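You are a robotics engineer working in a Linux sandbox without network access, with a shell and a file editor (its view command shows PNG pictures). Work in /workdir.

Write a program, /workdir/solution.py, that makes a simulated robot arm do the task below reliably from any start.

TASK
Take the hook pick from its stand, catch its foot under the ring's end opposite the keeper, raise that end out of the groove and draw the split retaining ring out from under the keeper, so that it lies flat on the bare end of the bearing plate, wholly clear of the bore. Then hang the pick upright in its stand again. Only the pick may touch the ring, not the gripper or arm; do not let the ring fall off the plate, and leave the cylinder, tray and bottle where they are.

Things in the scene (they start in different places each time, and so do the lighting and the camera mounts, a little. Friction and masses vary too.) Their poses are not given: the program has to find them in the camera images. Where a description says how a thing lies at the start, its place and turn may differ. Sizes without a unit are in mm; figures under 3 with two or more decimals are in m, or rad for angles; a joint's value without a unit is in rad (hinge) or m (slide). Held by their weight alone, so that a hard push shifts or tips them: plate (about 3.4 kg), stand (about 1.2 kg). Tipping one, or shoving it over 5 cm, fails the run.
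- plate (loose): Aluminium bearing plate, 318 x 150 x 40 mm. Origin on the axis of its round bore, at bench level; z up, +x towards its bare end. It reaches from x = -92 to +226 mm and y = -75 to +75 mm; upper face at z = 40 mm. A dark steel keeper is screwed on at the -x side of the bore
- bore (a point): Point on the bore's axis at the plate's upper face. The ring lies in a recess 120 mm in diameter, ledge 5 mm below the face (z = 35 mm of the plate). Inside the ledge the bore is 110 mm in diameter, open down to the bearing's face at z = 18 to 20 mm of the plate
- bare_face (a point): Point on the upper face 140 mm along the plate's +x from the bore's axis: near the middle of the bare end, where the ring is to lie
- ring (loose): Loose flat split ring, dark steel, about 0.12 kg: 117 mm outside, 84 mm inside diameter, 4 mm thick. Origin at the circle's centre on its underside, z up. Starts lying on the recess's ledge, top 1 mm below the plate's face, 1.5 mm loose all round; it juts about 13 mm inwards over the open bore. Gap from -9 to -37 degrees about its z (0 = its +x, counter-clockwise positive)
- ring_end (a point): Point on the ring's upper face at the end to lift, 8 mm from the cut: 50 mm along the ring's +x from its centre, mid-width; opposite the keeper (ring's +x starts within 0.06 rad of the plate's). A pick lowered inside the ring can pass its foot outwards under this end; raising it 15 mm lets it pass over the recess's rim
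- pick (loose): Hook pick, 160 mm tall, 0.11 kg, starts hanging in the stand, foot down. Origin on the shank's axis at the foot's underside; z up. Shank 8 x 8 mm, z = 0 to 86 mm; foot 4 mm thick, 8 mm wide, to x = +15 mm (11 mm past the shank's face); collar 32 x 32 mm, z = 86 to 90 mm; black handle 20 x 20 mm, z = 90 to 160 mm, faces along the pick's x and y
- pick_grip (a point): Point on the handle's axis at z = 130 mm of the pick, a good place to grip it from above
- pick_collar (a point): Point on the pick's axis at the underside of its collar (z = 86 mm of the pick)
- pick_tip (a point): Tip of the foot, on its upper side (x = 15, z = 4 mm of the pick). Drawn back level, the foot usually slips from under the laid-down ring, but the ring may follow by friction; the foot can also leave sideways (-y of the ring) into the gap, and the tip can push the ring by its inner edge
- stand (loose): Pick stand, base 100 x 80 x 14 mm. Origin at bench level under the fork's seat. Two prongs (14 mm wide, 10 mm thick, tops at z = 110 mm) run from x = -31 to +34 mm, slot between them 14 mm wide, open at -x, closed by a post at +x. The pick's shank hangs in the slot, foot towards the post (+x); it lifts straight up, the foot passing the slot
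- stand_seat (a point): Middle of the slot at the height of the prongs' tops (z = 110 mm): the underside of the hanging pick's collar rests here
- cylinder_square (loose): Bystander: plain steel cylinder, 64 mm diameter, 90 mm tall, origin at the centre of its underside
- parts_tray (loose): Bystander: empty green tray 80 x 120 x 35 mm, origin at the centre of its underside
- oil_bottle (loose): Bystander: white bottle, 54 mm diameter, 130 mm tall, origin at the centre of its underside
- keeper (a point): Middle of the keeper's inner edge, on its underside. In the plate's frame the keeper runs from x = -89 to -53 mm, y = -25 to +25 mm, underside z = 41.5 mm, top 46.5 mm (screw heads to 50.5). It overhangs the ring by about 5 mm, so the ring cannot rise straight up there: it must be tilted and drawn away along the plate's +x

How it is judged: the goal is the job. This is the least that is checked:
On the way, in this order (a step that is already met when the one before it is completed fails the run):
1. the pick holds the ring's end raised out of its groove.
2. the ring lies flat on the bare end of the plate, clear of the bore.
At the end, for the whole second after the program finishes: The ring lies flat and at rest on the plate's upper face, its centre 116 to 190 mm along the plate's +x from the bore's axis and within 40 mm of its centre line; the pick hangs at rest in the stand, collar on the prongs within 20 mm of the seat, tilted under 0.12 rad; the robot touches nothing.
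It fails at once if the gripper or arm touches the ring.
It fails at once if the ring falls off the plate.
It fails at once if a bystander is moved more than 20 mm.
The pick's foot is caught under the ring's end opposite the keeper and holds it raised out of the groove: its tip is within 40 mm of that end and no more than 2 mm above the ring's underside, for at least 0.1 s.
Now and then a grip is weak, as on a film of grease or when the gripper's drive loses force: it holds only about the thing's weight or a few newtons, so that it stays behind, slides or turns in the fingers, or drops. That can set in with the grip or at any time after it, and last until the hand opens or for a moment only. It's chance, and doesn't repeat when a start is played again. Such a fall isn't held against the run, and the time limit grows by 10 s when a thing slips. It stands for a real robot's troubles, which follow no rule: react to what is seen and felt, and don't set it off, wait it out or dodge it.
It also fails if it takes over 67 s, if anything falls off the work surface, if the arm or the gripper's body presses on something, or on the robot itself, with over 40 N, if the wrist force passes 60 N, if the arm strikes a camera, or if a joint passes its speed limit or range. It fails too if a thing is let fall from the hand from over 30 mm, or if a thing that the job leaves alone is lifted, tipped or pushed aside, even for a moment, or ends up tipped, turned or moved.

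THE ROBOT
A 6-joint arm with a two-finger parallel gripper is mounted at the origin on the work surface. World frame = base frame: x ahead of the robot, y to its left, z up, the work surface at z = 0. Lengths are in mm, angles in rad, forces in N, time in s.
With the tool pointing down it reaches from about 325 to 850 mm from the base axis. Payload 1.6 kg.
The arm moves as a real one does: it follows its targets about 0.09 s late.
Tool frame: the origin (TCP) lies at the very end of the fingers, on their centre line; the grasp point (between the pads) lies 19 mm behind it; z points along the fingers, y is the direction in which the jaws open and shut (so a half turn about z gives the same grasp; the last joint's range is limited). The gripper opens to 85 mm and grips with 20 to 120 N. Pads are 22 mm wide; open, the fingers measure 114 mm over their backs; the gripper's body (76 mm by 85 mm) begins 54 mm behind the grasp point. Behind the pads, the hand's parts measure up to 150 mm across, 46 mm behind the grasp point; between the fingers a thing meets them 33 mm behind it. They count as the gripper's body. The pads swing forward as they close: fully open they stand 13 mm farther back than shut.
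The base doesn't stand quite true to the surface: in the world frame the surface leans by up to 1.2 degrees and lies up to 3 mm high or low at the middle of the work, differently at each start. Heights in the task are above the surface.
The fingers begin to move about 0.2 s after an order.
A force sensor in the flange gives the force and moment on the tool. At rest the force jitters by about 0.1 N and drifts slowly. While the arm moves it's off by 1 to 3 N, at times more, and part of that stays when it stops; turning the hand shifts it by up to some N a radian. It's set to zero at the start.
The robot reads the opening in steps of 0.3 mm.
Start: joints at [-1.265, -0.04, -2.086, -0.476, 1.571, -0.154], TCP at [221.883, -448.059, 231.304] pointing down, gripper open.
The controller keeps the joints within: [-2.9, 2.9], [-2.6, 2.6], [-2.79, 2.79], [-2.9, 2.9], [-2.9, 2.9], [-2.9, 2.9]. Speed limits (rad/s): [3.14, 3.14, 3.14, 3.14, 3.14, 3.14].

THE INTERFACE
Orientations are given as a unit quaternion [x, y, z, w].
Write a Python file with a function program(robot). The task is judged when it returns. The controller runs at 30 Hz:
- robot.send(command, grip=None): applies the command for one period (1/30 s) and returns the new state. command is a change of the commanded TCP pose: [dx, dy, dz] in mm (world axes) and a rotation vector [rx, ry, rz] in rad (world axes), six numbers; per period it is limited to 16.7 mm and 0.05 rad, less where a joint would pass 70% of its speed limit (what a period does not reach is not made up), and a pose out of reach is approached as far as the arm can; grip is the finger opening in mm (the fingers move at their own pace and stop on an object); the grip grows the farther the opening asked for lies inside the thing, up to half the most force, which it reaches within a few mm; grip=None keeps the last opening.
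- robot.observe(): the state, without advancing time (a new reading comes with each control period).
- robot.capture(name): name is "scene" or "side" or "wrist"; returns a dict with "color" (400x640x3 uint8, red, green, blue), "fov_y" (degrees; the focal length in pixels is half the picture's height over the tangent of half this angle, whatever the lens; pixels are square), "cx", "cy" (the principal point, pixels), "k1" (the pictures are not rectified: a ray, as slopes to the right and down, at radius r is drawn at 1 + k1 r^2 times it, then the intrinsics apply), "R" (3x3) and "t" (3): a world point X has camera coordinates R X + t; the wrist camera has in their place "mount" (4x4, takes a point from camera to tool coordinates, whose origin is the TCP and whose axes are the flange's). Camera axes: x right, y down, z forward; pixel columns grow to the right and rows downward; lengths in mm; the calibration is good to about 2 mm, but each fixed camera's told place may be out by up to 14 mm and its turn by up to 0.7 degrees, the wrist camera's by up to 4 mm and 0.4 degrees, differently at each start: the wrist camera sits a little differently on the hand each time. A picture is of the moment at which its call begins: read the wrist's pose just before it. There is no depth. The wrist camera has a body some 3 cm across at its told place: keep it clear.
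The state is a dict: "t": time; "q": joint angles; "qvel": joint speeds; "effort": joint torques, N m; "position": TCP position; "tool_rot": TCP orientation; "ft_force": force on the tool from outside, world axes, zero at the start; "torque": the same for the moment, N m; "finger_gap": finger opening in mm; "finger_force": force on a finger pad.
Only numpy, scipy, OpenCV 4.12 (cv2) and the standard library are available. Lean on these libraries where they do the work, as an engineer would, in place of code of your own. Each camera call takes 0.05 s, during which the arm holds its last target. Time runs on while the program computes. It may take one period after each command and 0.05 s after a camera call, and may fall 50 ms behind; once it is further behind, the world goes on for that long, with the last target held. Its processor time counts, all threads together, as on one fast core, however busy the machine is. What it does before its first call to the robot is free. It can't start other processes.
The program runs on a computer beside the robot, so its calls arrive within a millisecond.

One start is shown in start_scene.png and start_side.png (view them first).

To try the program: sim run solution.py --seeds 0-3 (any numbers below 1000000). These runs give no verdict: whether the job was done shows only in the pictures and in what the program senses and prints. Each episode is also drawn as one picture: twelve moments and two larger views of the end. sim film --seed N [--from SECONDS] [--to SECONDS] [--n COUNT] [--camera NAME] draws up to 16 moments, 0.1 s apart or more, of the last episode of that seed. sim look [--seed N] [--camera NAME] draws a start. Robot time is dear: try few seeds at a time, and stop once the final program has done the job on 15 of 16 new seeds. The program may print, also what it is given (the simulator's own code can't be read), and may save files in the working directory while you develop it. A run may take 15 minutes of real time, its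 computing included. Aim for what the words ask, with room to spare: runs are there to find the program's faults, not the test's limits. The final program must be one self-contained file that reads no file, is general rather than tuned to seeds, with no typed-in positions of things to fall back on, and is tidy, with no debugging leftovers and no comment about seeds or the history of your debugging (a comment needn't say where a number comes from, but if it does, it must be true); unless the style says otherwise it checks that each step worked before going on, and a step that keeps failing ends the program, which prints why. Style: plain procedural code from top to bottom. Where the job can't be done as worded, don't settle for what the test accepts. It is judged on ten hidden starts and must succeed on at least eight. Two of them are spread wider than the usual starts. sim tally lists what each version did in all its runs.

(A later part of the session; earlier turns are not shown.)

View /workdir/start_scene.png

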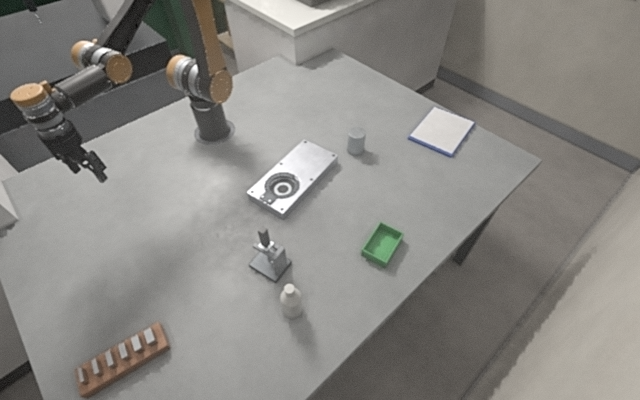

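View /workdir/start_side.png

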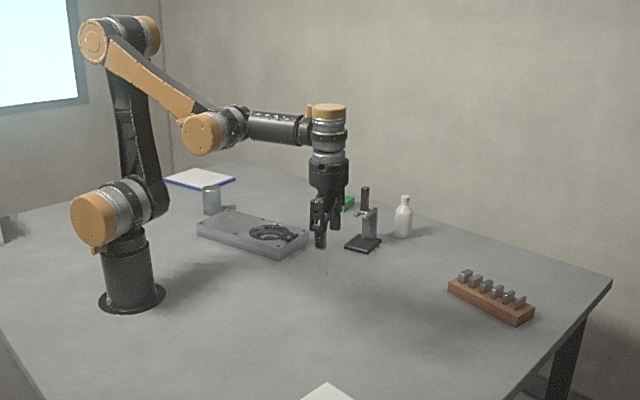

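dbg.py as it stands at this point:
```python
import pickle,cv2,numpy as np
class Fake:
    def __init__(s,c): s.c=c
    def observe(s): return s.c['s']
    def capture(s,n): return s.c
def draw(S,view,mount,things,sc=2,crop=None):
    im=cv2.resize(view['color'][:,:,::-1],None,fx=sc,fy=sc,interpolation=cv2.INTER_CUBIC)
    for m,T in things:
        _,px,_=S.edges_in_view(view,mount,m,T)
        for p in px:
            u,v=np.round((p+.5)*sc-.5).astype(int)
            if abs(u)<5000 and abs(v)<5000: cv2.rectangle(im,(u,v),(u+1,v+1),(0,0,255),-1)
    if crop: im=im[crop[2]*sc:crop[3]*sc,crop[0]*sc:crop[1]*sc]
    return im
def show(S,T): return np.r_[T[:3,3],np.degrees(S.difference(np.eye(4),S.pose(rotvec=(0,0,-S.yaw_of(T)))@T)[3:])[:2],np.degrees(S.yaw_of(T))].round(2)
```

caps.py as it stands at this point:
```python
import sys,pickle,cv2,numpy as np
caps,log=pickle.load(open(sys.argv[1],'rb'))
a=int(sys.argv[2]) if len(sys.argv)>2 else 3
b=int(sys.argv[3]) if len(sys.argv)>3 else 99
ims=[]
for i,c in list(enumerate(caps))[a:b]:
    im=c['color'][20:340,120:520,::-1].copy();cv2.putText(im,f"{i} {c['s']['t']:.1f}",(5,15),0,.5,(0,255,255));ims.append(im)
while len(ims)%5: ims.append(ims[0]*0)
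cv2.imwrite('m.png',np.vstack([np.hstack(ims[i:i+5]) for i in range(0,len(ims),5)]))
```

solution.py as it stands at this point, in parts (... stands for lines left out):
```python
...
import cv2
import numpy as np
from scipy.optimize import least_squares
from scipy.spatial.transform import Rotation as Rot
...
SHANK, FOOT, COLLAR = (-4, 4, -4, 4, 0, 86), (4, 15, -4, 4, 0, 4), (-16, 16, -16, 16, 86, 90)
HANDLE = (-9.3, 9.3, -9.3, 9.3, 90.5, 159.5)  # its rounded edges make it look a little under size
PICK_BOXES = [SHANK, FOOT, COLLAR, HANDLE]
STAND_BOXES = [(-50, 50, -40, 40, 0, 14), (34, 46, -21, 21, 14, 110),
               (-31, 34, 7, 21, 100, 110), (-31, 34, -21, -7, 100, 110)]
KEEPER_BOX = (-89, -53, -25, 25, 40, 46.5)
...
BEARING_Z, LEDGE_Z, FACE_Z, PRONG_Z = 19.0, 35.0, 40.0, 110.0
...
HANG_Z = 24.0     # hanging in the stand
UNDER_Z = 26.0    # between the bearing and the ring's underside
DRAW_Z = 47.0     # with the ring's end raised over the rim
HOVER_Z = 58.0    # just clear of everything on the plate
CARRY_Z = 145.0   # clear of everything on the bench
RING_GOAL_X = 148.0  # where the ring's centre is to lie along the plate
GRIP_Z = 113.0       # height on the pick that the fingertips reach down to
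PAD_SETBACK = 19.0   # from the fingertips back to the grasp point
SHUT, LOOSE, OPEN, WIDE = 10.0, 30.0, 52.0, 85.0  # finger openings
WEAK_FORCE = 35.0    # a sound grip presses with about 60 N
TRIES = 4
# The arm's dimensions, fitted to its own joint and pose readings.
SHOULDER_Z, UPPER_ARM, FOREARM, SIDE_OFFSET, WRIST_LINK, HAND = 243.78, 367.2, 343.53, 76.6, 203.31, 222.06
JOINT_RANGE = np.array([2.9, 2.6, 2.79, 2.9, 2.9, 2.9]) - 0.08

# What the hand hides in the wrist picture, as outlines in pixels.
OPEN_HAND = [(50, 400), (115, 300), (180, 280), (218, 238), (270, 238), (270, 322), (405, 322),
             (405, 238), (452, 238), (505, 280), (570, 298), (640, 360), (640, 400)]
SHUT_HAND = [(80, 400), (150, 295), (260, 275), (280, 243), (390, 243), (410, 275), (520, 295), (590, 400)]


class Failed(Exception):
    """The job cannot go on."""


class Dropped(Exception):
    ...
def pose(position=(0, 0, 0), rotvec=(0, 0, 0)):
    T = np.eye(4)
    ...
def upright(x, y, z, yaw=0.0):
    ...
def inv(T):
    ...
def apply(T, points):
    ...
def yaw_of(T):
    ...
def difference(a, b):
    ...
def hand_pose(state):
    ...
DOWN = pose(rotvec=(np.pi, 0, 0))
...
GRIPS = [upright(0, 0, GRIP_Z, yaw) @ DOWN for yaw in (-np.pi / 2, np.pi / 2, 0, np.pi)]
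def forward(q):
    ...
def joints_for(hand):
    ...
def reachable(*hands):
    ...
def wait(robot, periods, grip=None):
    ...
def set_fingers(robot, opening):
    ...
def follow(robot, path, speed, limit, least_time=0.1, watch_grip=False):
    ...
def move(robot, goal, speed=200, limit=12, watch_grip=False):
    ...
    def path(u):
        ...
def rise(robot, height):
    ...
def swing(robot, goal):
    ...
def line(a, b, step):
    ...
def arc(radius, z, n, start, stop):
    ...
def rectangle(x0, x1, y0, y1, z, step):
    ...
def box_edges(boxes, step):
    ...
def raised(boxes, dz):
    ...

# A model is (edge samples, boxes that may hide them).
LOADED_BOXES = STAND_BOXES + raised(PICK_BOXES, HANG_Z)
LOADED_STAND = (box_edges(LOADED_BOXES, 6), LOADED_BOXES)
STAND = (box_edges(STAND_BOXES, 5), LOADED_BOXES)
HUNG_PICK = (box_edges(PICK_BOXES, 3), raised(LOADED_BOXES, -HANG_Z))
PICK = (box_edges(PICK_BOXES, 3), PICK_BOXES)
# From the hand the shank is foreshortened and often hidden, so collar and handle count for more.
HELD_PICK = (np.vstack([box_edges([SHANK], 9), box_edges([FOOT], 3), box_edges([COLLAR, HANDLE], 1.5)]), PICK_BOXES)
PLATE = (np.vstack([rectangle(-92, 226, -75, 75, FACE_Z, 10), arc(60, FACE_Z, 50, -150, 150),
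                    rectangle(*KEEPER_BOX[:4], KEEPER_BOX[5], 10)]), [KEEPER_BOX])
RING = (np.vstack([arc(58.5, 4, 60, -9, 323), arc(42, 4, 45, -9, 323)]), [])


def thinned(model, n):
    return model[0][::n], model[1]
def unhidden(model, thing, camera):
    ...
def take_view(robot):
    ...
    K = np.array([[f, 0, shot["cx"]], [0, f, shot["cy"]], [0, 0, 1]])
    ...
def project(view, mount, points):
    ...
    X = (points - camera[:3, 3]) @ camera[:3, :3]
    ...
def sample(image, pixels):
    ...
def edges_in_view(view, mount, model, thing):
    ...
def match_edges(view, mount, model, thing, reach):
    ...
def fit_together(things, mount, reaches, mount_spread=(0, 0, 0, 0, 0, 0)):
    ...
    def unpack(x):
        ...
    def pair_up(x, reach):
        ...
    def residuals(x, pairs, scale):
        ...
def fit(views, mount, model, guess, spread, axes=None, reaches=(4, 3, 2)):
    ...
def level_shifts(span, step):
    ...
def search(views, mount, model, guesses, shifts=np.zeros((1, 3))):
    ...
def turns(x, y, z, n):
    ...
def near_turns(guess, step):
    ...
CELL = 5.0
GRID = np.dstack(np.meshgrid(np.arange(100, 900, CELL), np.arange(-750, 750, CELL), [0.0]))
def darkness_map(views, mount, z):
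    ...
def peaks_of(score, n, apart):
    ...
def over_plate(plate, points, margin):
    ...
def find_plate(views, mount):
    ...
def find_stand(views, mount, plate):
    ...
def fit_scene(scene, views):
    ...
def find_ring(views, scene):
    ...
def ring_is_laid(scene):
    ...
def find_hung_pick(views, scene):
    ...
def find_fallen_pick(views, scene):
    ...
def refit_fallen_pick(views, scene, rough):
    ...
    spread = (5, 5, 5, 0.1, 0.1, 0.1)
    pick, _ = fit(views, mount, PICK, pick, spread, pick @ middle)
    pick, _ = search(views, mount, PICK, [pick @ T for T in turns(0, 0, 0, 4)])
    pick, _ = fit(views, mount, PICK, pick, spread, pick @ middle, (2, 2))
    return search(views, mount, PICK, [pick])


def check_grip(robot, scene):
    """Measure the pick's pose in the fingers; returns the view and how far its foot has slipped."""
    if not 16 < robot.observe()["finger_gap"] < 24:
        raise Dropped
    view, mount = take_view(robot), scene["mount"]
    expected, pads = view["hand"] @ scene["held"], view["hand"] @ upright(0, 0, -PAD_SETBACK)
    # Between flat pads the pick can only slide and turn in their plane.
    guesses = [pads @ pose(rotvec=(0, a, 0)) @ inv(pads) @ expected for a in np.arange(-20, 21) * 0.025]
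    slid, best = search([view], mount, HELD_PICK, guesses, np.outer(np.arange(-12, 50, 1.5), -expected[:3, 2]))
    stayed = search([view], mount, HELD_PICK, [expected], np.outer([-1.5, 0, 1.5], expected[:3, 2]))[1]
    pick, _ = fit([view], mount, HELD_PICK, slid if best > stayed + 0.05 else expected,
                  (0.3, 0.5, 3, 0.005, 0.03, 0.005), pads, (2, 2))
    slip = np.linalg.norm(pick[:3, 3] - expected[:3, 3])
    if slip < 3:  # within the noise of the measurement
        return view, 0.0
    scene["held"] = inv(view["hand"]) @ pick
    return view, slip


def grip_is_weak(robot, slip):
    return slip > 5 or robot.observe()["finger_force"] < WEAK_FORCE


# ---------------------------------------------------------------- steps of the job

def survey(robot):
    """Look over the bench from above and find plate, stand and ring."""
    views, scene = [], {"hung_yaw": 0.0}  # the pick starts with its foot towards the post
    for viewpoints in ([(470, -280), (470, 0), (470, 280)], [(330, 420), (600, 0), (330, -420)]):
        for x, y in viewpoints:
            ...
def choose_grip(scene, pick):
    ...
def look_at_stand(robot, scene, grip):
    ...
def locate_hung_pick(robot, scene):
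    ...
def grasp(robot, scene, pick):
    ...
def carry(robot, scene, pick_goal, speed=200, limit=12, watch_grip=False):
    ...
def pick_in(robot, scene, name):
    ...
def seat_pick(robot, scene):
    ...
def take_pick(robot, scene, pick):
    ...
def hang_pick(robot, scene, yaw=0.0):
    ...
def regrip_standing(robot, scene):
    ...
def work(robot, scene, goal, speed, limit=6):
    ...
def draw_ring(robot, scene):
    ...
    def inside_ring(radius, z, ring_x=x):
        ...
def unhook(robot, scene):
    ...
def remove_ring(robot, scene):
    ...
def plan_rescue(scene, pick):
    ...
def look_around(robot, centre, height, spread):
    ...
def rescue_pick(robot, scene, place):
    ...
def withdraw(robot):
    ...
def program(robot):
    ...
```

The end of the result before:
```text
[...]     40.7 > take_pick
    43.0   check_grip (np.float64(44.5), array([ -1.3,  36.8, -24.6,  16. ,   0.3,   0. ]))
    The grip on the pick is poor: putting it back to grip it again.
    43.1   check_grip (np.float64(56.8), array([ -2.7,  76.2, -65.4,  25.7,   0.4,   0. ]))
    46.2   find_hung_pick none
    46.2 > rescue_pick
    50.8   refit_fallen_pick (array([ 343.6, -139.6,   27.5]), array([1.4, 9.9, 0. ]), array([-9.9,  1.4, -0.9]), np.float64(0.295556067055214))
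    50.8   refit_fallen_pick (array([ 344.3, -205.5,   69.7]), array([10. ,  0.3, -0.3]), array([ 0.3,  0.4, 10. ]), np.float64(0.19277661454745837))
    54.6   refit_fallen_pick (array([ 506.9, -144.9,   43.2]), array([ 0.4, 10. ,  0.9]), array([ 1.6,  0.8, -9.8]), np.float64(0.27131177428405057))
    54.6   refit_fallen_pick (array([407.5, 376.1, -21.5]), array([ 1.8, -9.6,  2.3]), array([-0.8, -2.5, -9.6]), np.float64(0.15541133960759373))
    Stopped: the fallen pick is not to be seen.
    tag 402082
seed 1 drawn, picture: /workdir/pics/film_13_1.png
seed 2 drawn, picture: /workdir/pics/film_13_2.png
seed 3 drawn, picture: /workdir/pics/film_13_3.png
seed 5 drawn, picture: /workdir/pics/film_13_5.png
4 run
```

```bash
cd /workdir; cat > zoom.py <<'E'
import sys,pickle,cv2,numpy as np
caps,log=pickle.load(open(sys.argv[1],'rb'))
ims=[]
for i,c in enumerate(caps):
    if c['s']['finger_gap']>25 or not float(sys.argv[3])<=c['s']['t']<=float(sys.argv[4]): continue
    im=cv2.resize(c['color'][160:280,280:390,::-1],None,fx=2.5,fy=2.5,interpolation=cv2.INTER_CUBIC);im=cv2.convertScaleAbs(im,alpha=1.4)
    cv2.putText(im,f"{i} {c['s']['t']:.1f}",(5,15),0,.5,(0,255,255));ims.append(im)
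while len(ims)%7: ims.append(ims[0]*0)
cv2.imwrite(sys.argv[2],np.vstack([np.hstack(ims[i:i+7]) for i in range(0,len(ims),7)]))
E
python3 zoom.py d/a_393473.pkl m.png 0 44; python3 zoom.py d/a_402082.pkl m2.png 0 22
```

View /workdir/m.png

View /workdir/m2.png

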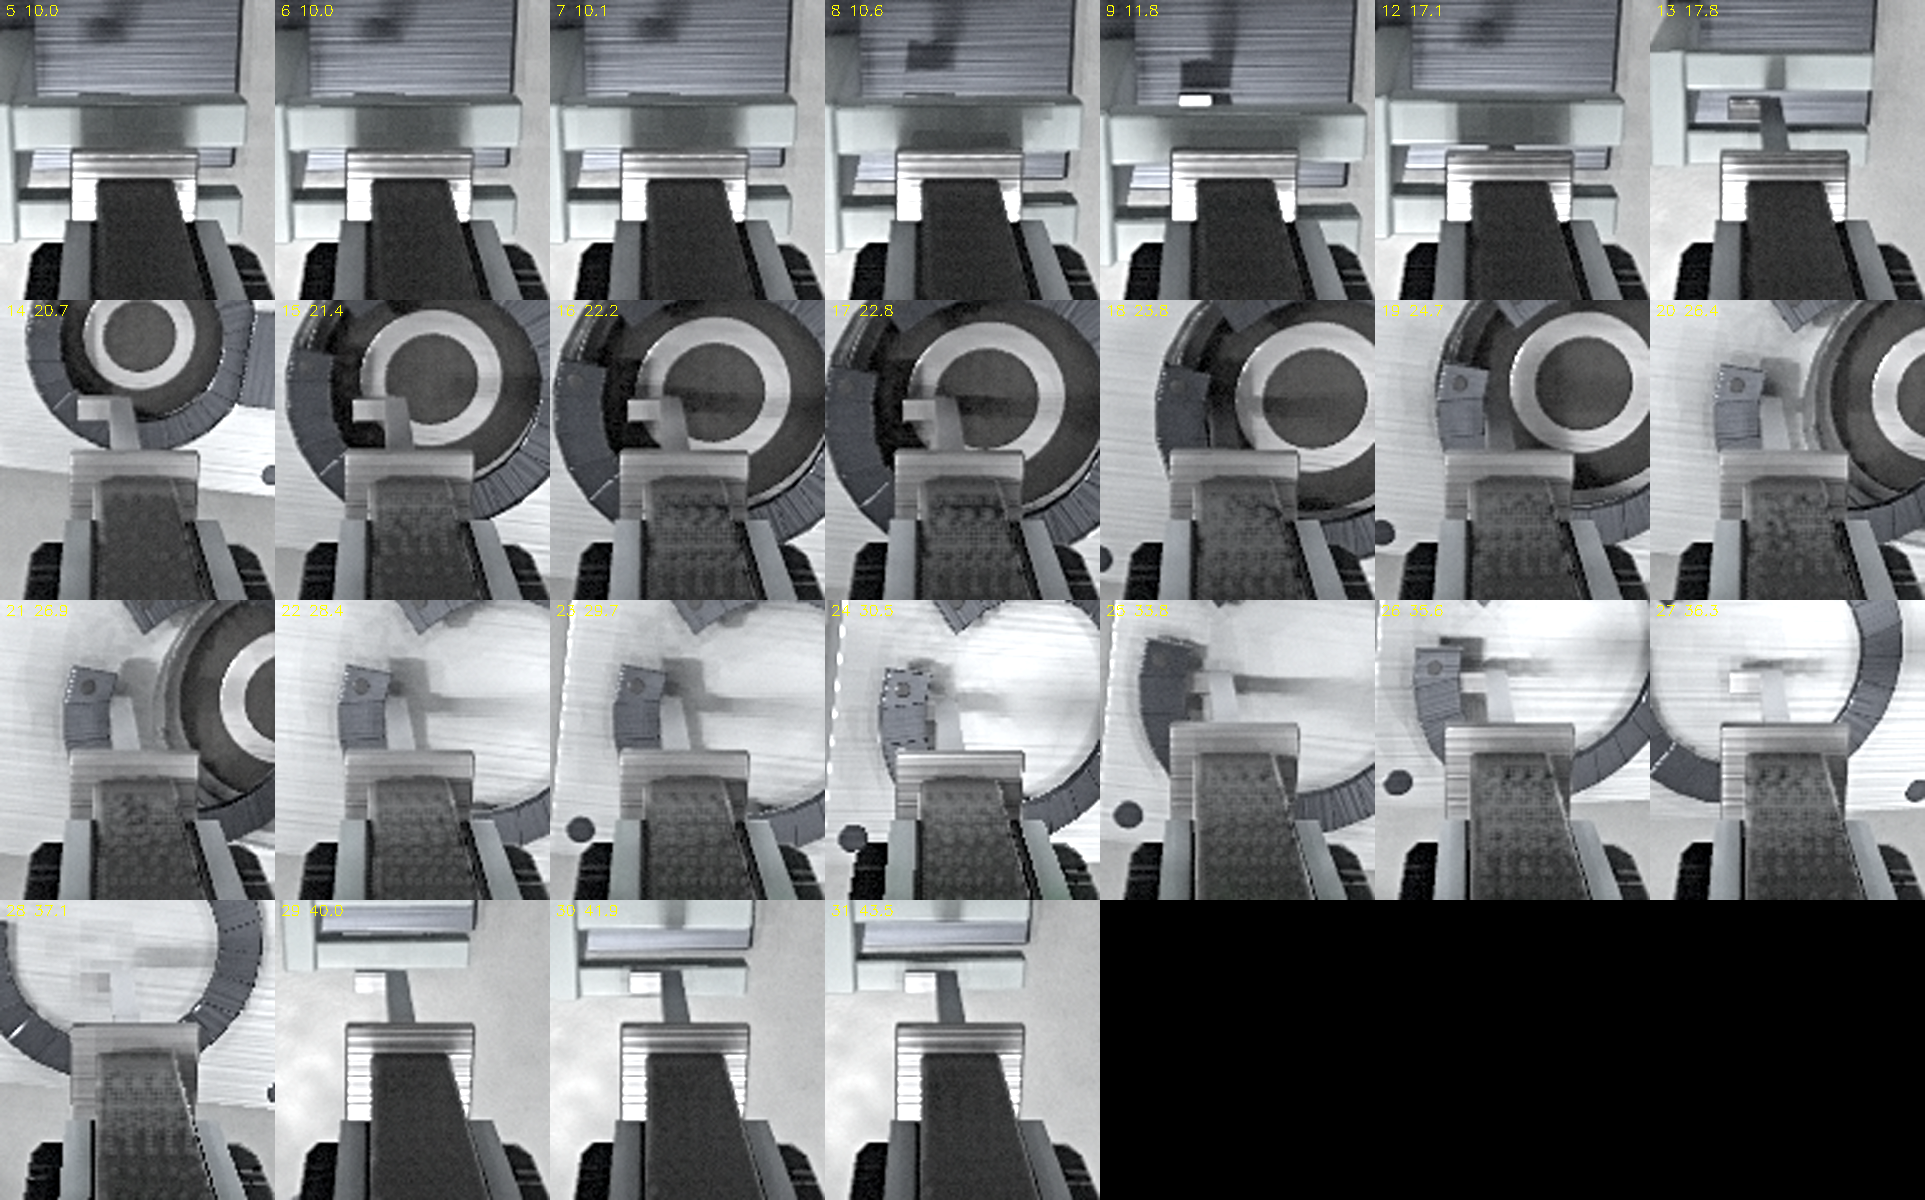

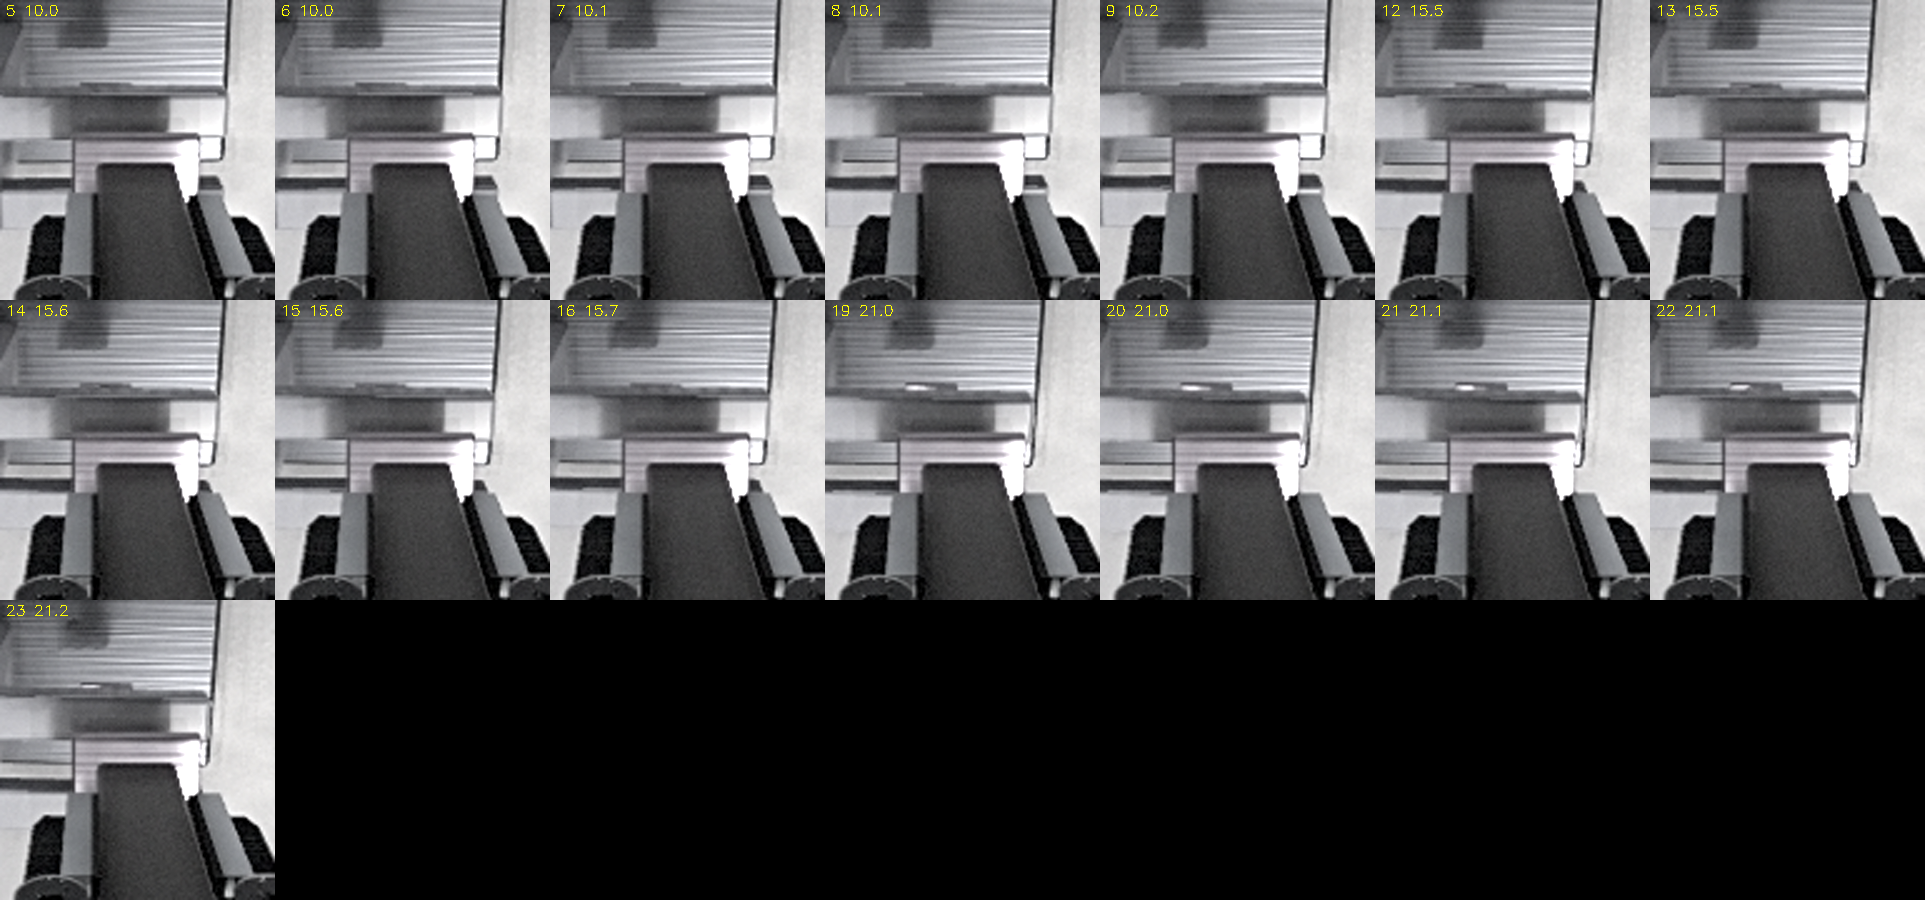

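```bash
cd /workdir; python3 - <<'E'
import pickle,cv2,numpy as np,glob
rows=[]
for f in sorted(glob.glob('d/[ar]_*')):
    caps,log=pickle.load(open(f,'rb')); C=[c for c in caps if c['s']['finger_gap']<25]
    r=[]
    for c in (C[0],C[len(C)//2],C[-4]):
        im=cv2.resize(c['color'][180:400,270:410,::-1],None,fx=2.2,fy=2.2,interpolation=cv2.INTER_CUBIC)
        r.append(np.clip((np.log(im+20.)-3)*110,0,255).astype(np.uint8))
    rows.append(np.hstack(r))
cv2.imwrite('m.png',np.vstack([np.hstack(rows[i:i+2]) for i in (0,2,4)]))
E
```

View /workdir/m.png

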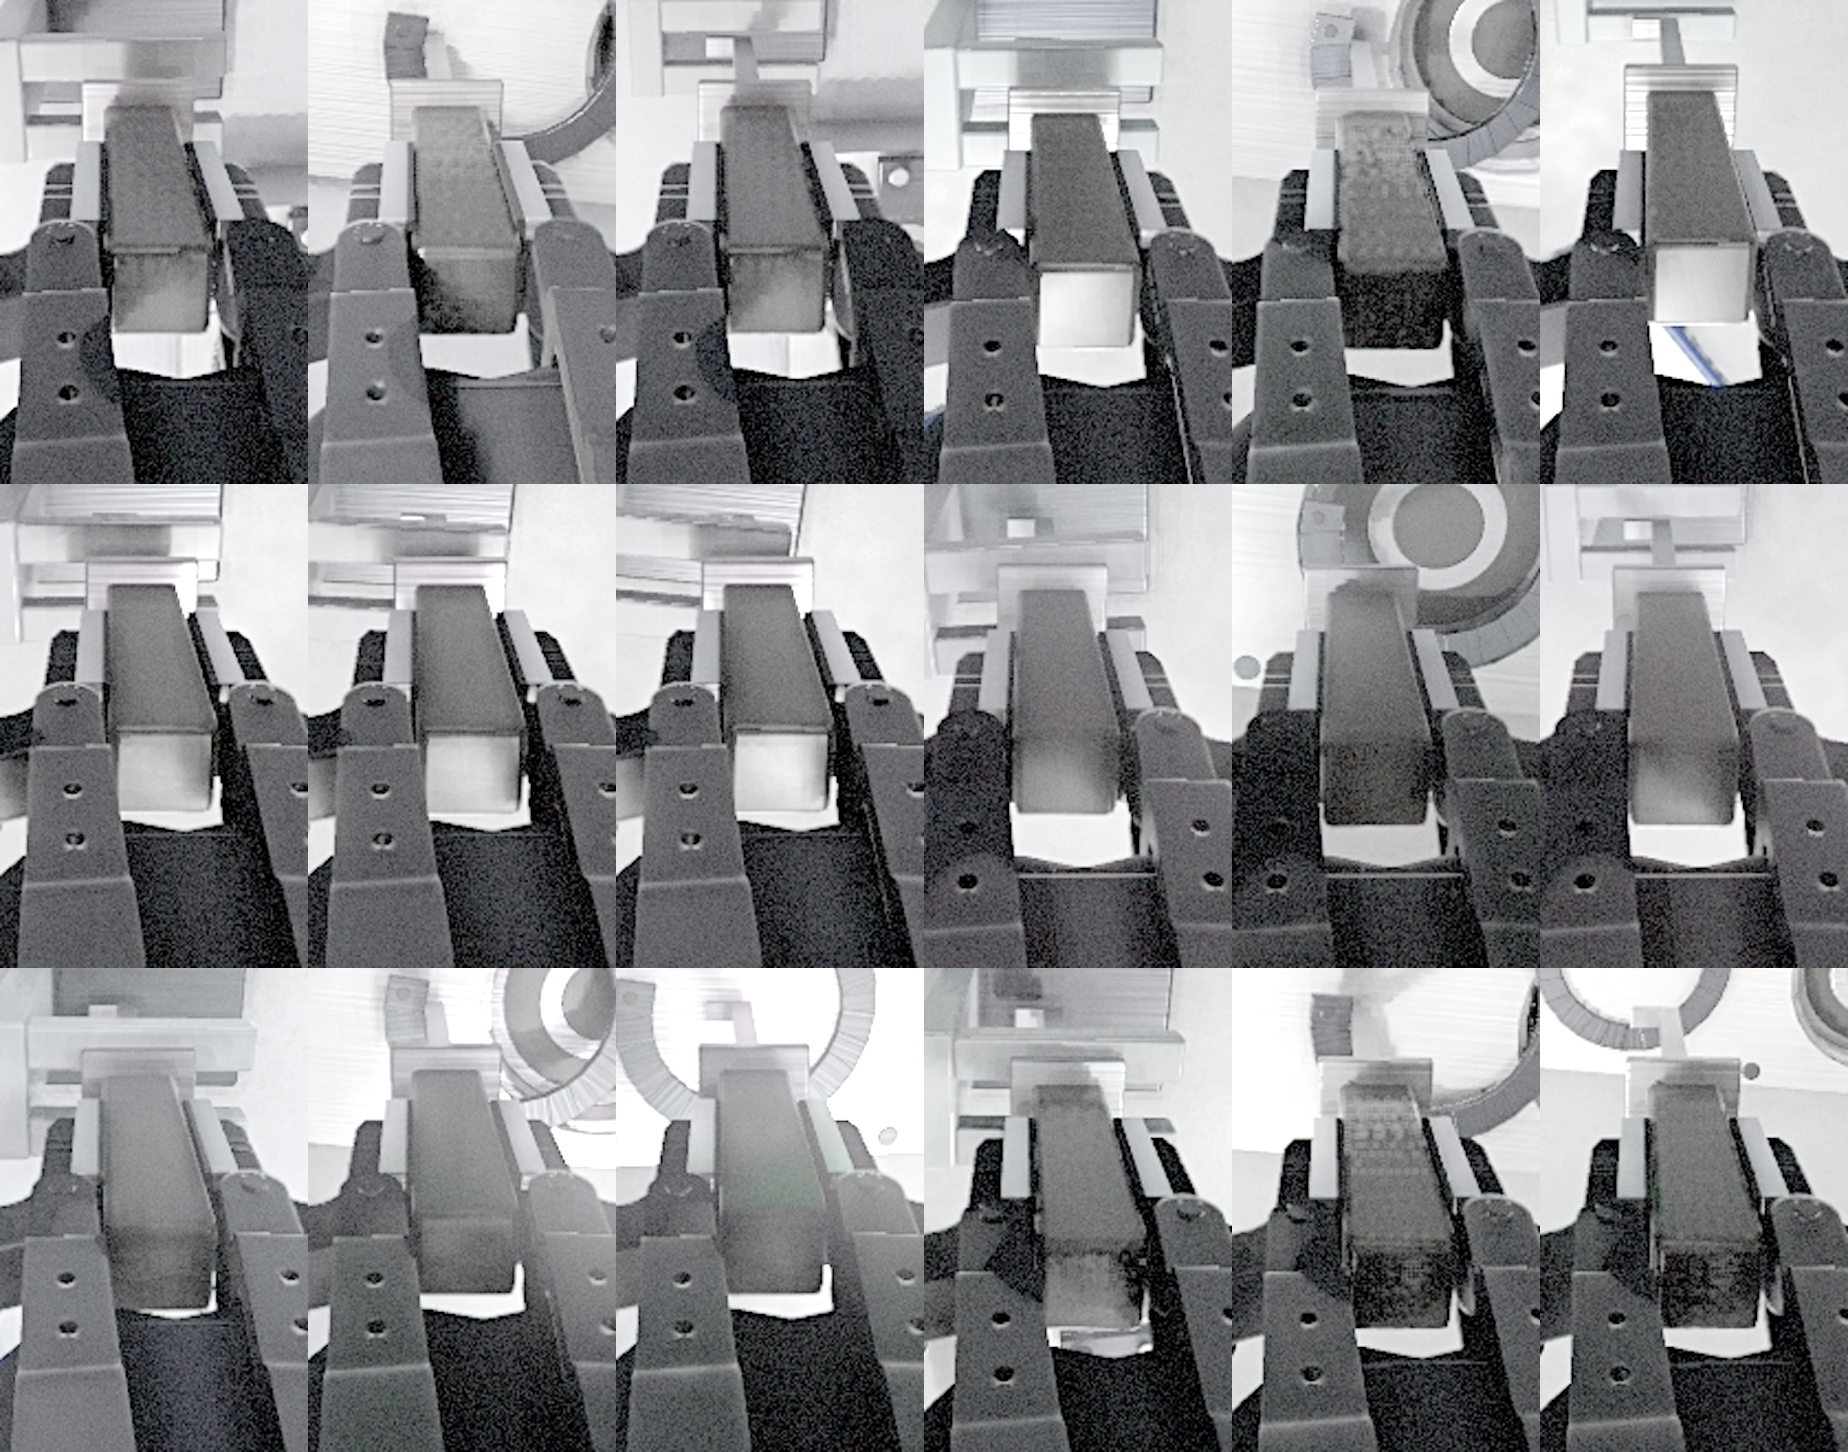

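```bash
cd /workdir; python3 - <<'E'
s=open('solution.py').read()
a=s.index('# From the hand the shank');b=s.index('PLATE = (np.vstack(')
s=s[:a]+'''# From the hand the shank is often hidden, so the collar and the handle's two ends count for most.
HELD_PICK = (np.vstack([box_edges([SHANK], 12), box_edges([FOOT, COLLAR], 3)]
                       + [rectangle(*HANDLE[:4], z, 0.8) for z in HANDLE[4:]]), PICK_BOXES)
'''+s[b:]
s=s.replace('''SHUT_HAND = [(80, 400), (150, 295), (260, 275), (280, 243), (390, 243), (410, 275), (520, 295), (590, 400)]''',
'''SHUT_HAND = [(80, 400), (150, 295), (260, 275), (280, 238), (320, 238), (324, 352), (362, 352), (350, 238),
             (390, 238), (410, 275), (520, 295), (590, 400)]''')
a=s.index('def check_grip');b=s.index('def grip_is_weak')
s=s[:a]+'''def check_grip(robot, scene):
    """Measure the pick's pose in the fingers; returns the view and how far its foot has slipped."""
    if not 16 < robot.observe()["finger_gap"] < 24:
        raise Dropped
    view, mount = take_view(robot), scene["mount"]
    expected, pads = view["hand"] @ scene["held"], view["hand"] @ upright(0, 0, -PAD_SETBACK)
    # Between flat pads the pick can only slide and turn in their plane.
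    spread = (0.3, 0.3, 3, 0.005, 0.008, 0.005)
    pick, _ = fit([view], mount, HELD_PICK, expected, spread, pads, (2,))
    stayed = search([view], mount, HELD_PICK, [pick])[1]
    guesses = [pads @ pose(rotvec=(0, a, 0)) @ inv(pads) @ expected for a in np.arange(-16, 17) * 0.025]
    shifts = np.array([across * pads[:3, 0] - down * expected[:3, 2]
                       for across in np.arange(-6, 7, 2) for down in np.arange(-8, 46, 1.0)])
    moved, best = search([view], mount, thinned(HELD_PICK, 2), guesses, shifts)
    scene["dbg"] = stayed, best
    if best > stayed + 0.08:
        pick, _ = fit([view], mount, HELD_PICK, moved, (1.5, 0.3, 3, 0.005, 0.02, 0.005), pads, (2, 2))
    slip = np.linalg.norm(pick[:3, 3] - expected[:3, 3])
    if slip < 2.5:  # within the noise of the measurement
        return view, 0.0
    scene["held"] = inv(view["hand"]) @ pick
    return view, slip


'''+s[b:]
open('solution.py','w').write(s)
E
cat > t4.py <<'E'
import solution as S,time,sys,glob,os
from dbg import *
np.set_printoptions(suppress=True,precision=1,linewidth=220)
rng=np.random.default_rng(0)
def load(f):
    caps,log=pickle.load(open(f,'rb'))
    if os.path.exists(f+'.sc'): return caps,pickle.load(open(f+'.sc','rb'))
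    V=[S.take_view(Fake(c)) for c in caps[:5]];sc={'hung_yaw':0}
    sc['plate']=S.find_plate(V[:3],V[0]['mount']);sc['stand']=S.find_stand(V[:3],V[0]['mount'],sc['plate'])
    S.fit_scene(sc,V[:3]);S.fit_scene(sc,V[:5]);pickle.dump(sc,open(f+'.sc','wb'));return caps,sc
if __name__=='__main__':
  for f in sorted(glob.glob('d/[ar]_*.pkl')):
    caps,sc=load(f);print(f)
    h0=S.inv(S.GRIPS[0]);P=S.upright(0,0,-19)
    C=[(i,c) for i,c in enumerate(caps) if c['s']['finger_gap']<25]
    for i,c in C[::2][:13]:
        out=[]
        for k in range(3):
            d=[np.eye(4),S.pose((0,0,-rng.uniform(4,35))),S.pose((rng.uniform(-3,3),0,-rng.uniform(0,15)),(0,rng.uniform(-.2,.2),0))][k]
            sc['held']=P@d@S.inv(P)@h0;t=time.process_time()
            v,slip=S.check_grip(Fake(c),sc)
            out.append(f"{show(S,S.GRIPS[0]@sc['held'])[1:4]} {sc['dbg'][0]:.2f} {sc['dbg'][1]:.2f}".ljust(32))
        print(i,round(c['s']['t'],1),*out,round(time.process_time()-t,2))
E
OMP_NUM_THREADS=1 python3 t4.py
```

```text
d/a_390311.pkl
5 9.9 [0. 0. 0.] 0.38 0.40             [19.3 11.9 14.4] -0.01 0.35      [26.3 -9.5 13.3] 0.03 0.35       0.16
7 13.4 [0. 0. 0.] 0.52 0.52             [ 4.2 17.4  5.9] 0.06 0.46       [1.2 1.4 1.2] 0.12 0.47          0.19
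9 14.9 [0. 0. 0.] 0.54 0.54             [ 1.7 -4.9 -0.2] 0.05 0.50       [1.2 0.7 1. ] 0.12 0.54          0.19
11 16.5 [ 47.3 -23.2  22.3] 0.45 0.54    [ 43.3 -18.8  21.6] 0.26 0.48    [27.  -2.4 15.4] 0.23 0.48       0.21
13 19.1 [0. 0. 0.] 0.47 0.50             [ 1.4 12.5  3.9] 0.01 0.46       [1.6 1.3 1.3] 0.18 0.51          0.19
15 20.8 [0. 0. 0.] 0.49 0.52             [41.5 -8.  22.5] 0.16 0.49       [2.6 3.7 2.4] 0.30 0.50          0.2
17 23.0 [0. 0. 0.] 0.48 0.52             [26.6  5.7 17.1] 0.03 0.50       [26.7  4.8 17. ] 0.23 0.56       0.21
19 24.4 [0. 0. 0.] 0.47 0.50             [40.8 -6.4 22.5] 0.23 0.48       [1.6 0.9 1.2] 0.18 0.43          0.21
21 29.2 [0. 0. 0.] 0.51 0.51             [ 0.8 -1.1  0.1] 0.06 0.46       [1.4 0.8 1.1] 0.12 0.50          0.2
23 30.8 [0. 0. 0.] 0.40 0.42             [ 30.8 -14.5  20. ] -0.07 0.36   [ 0.6 -2.1 -0.2] -0.00 0.29      0.19
d/a_393473.pkl
5 10.0 [ 44.4 -14.7  22.9] 0.39 0.57    [40.3 -4.  23. ] 0.13 0.56       [ 46.7 -24.3  22.3] 0.10 0.50    0.2
7 10.1 [ 44.1 -14.   22.8] 0.38 0.58    [37.1  4.4 23.2] -0.03 0.52      [ 48.4 -18.1  23.7] -0.13 0.54   0.17
9 11.8 [ 44.7 -14.2  23. ] 0.46 0.60    [42.3 -8.7 23. ] 0.04 0.60       [25.9 -1.7 15.1] 0.20 0.49       0.2
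13 17.8 [0. 0. 0.] 0.52 0.53             [0.9 2.2 1.1] 0.13 0.50          [1.  1.9 1.1] 0.28 0.51          0.21
15 21.4 [0. 0. 0.] 0.51 0.55             [ 44.1 -15.3  22.8] 0.17 0.53    [22.1 11.2 16.2] 0.28 0.53       0.23
17 22.8 [0. 0. 0.] 0.49 0.54             [  5.1 -15.1  -0.1] 0.05 0.45    [ 49.1 -25.7  23. ] 0.40 0.51    0.21
19 24.7 [ 44.  -14.8  22.8] 0.42 0.54    [ 43.5 -14.   22.8] 0.24 0.55    [ -5.3 -12.7  -5.9] -0.04 0.45   0.21
21 26.9 [0. 0. 0.] 0.42 0.46             [41.  -4.3 23.2] 0.26 0.49       [4.2 1.4 2.4] 0.40 0.45          0.17
23 29.7 [0. 0. 0.] 0.44 0.49             [ 7.2 12.2  6.7] 0.13 0.43       [ 50.6 -27.4  23.3] 0.16 0.45    0.18
25 33.8 [ 40.1 -31.1  21. ] 0.14 0.45    [ 32.6 -19.2  20.5] -0.06 0.42   [-12.1  -5.6  -4.3] 0.23 0.42    0.16
27 36.3 [ 40.7 -38.3  20.3] 0.09 0.53    [ 33.1 -12.8  21.1] 0.02 0.45    [ 37.5 -31.2  19.6] -0.04 0.43   0.18
29 40.0 [-10.9  -5.3  -3.7] 0.16 0.55    [-8.2 -7.  -2.3] -0.10 0.54      [-6.9 -7.7 -2.9] -0.11 0.51      0.13
31 43.5 [-7.7 -7.1 -3. ] 0.17 0.57       [-10.4  -1.1  -2.5] -0.11 0.61   [-10.5  -0.   -2.2] 0.11 0.59    0.23
d/a_402082.pkl
5 10.0 [ 44.6 -16.   22.6] 0.26 0.57    [26.7  8.7 17.4] 0.04 0.51       [27.  -0.3 15.4] 0.06 0.45       0.26
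7 10.1 [ 44.7 -16.5  22.6] 0.24 0.56    [26.7  8.5 17.3] 0.03 0.50       [27.   0.6 15.6] -0.01 0.48      0.24
9 10.2 [ 44.9 -16.8  22.6] 0.24 0.57    [26.7  9.  17.4] -0.00 0.48      [ 46.5 -21.9  22.5] 0.11 0.58    0.18
13 15.5 [ 44.6 -15.6  22.7] 0.26 0.56    [40.2 -2.5 23. ] -0.07 0.46      [ 27.  -13.9  12.5] -0.07 0.36   0.16
15 15.6 [ 44.9 -16.7  22.7] 0.26 0.58    [41.4 -6.2 22.9] -0.01 0.51      [23.6 -6.7 13. ] 0.11 0.38       0.21
19 21.0 [ 45.2 -17.8  22.6] 0.27 0.57    [ 43.8 -12.9  22.8] 0.16 0.53    [ 46.6 -29.4  21. ] -0.01 0.49   0.22
21 21.1 [ 45.4 -17.9  22.7] 0.28 0.57    [26.7  8.9 17.4] 0.02 0.48       [ 44.3 -18.5  22.2] 0.10 0.58    0.18
23 21.2 [ 45.4 -18.   22.6] 0.25 0.57    [ 44.8 -16.5  22.6] 0.02 0.53    [ 46.6 -21.9  22.5] -0.03 0.56   0.18
27 26.5 [ 49.5 -31.4  22. ] 0.25 0.56    [ 50.  -27.3  23.3] 0.03 0.51    [ 58.6 -12.8  27.6] -0.08 0.34   0.12
29 26.6 [ 51.7 -33.2  23.1] 0.26 0.57    [31.3  4.  20.8] -0.12 0.47      [ 48.6 -23.4  23.4] 0.05 0.48    0.17
33 32.0 [ 45.3 -17.8  22.6] 0.25 0.59    [ 42.7 -10.3  22.8] -0.01 0.53   [27.1 -0.8 15.4] 0.15 0.47       0.19
35 32.1 [ 47.  -23.   22.5] 0.25 0.58    [28.4 18.2 21.9] -0.08 0.47      [ 47.9 -27.8  22.2] 0.06 0.60    0.18
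37 32.2 [ 44.8 -16.5  22.7] 0.27 0.59    [ 44.5 -15.3  22.7] 0.00 0.49    [ 41.2 -23.1  20.6] 0.12 0.50    0.22
d/a_418284.pkl
5 10.0 [0. 0. 0.] 0.38 0.44             [ 41.9 -13.7  22. ] 0.06 0.40    [  1.5 -11.8  -1.5] 0.19 0.36    0.2
7 10.1 [0. 0. 0.] 0.39 0.45             [ 43.2 -18.1  21.8] -0.07 0.42   [ 43.9 -20.4  21.8] 0.07 0.42    0.2
9 10.9 [0. 0. 0.] 0.43 0.47             [ 3.5 -8.9  0.1] -0.11 0.39      [ 47.6 -27.8  21.8] 0.16 0.49    0.19
13 17.0 [0. 0. 0.] 0.42 0.46             [ 43.2 -10.4  23.2] 0.15 0.42    [ 47.5 -26.7  21.9] 0.06 0.48    0.18
15 20.9 [0. 0. 0.] 0.45 0.44             [ 0.  -5.4 -1.4] 0.03 0.35       [-1.  -0.6 -0.7] 0.07 0.43       0.19
17 22.0 [0. 0. 0.] 0.44 0.41             [-8.9 -1.2 -6.3] 0.17 0.34       [-2.8  8.6  0.5] -0.07 0.33      0.18
19 23.6 [0. 0. 0.] 0.30 0.33             [-5.9 -2.3 -4.1] -0.08 0.29      [-3.3 -3.4 -2.6] 0.09 0.32       0.2
21 26.2 [0. 0. 0.] 0.35 0.35             [ 43.6 -10.3  23.8] 0.08 0.29    [ 1.8 -0.2  0.5] 0.04 0.34       0.15
23 29.0 [0. 0. 0.] 0.44 0.42             [ 4.7 -6.3  1.4] -0.00 0.32      [0.8 3.5 1.4] 0.09 0.42          0.22
25 30.5 [0. 0. 0.] 0.54 0.54             [-0.7 -0.2 -0.4] -0.01 0.47      [-0.5  1.2  0.1] 0.26 0.53       0.2
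27 34.3 [0. 0. 0.] 0.52 0.52             [  3.4 -12.1  -0.8] 0.01 0.50    [ 44.6 -31.2  20.4] 0.02 0.51    0.18
29 37.0 [ 48.5 -30.4  21.8] 0.37 0.47    [43.2 -6.1 24.1] -0.06 0.38      [ 46.1 -22.2  22.1] 0.07 0.47    0.17
31 38.9 [0. 0. 0.] 0.48 0.48             [41.  -8.1 22.3] -0.08 0.40      [ 44.5 -17.7  22.1] 0.02 0.46    0.18
d/r_388458.pkl
6 9.1 [ 40.  -37.3  20.2] 0.23 0.34    [31.7  4.2 22.5] -0.09 0.33      [ 54.9 -14.   28.1] -0.07 0.26   0.18
8 12.0 [0. 0. 0.] 0.45 0.53             [41.5 -9.1 22.6] 0.05 0.48       [ 0.5 -2.7  0.2] 0.10 0.53       0.2
10 13.7 [ 0.4 -4.6 -0.6] 0.47 0.57       [-0.7 -0.6 -0.3] 0.03 0.55       [ 0.3 -2.8 -0. ] 0.37 0.57       0.19
12 15.5 [ 43.2 -14.9  22.3] 0.37 0.50    [40.1 -4.8 22.7] -0.04 0.46      [ 4.6 -5.5  0.8] 0.29 0.44       0.2
14 18.6 [ 1.2 -2.2  0.7] 0.40 0.50       [ 0.7 -3.1  0.1] 0.18 0.50       [-26.1   1.8 -15.8] 0.02 0.46    0.18
16 21.1 [0. 0. 0.] 0.40 0.41             [38.1 -4.2 22.1] -0.00 0.35      [2.1 1.  2.1] 0.05 0.41          0.22
18 22.6 [ 50.3 -33.8  22.1] 0.34 0.46    [ 46.6 -24.2  22.2] 0.08 0.45    [ 42.5 -13.5  22.3] 0.10 0.45    0.17
20 25.0 [0. 0. 0.] 0.40 0.46             [-1.   0.1 -0.2] 0.05 0.35       [ 0.2 -2.8 -0.1] 0.08 0.36       0.21
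d/r_396834.pkl
6 9.6 [ 53.7 -30.9  23.4] 0.38 0.48    [37.1  8.8 23.6] -0.08 0.56      [ 49.5 -23.6  23. ] 0.02 0.44    0.2
8 13.0 [-2.4  3.5 -0.7] 0.36 0.44       [36.2  9.2 23.4] 0.01 0.51       [-3.4  5.8 -0.8] 0.04 0.41       0.17
10 14.7 [-2.   3.2 -0.6] 0.32 0.43       [36.1 10.  23.4] -0.03 0.49      [ 44.9 -10.9  23.3] 0.02 0.39    0.19
12 16.5 [ 44.9 -10.7  23.3] 0.26 0.40    [35.1 -1.8 16.9] 0.20 0.41       [44.4 -9.3 23.4] 0.16 0.41       0.19
14 19.6 [-4.  -0.7 -2.9] 0.32 0.42       [31.6 12.4 21.4] 0.02 0.45       [58.7 -2.9 29.1] 0.11 0.43       0.17
16 22.1 [ 49.  -20.4  23.3] 0.32 0.45    [31.2 13.5 21.4] 0.06 0.57       [-1.8  3.  -0.6] 0.23 0.47       0.2
18 23.6 [-1.9  1.7 -1. ] 0.33 0.43       [40.3  0.4 23.4] 0.12 0.41       [-2.   2.1 -0.9] 0.23 0.43       0.17
20 26.3 [0. 0. 0.] 0.38 0.46             [40.3  0.9 23.5] 0.11 0.47       [0.6 6.7 1.8] 0.17 0.42          0.18
```

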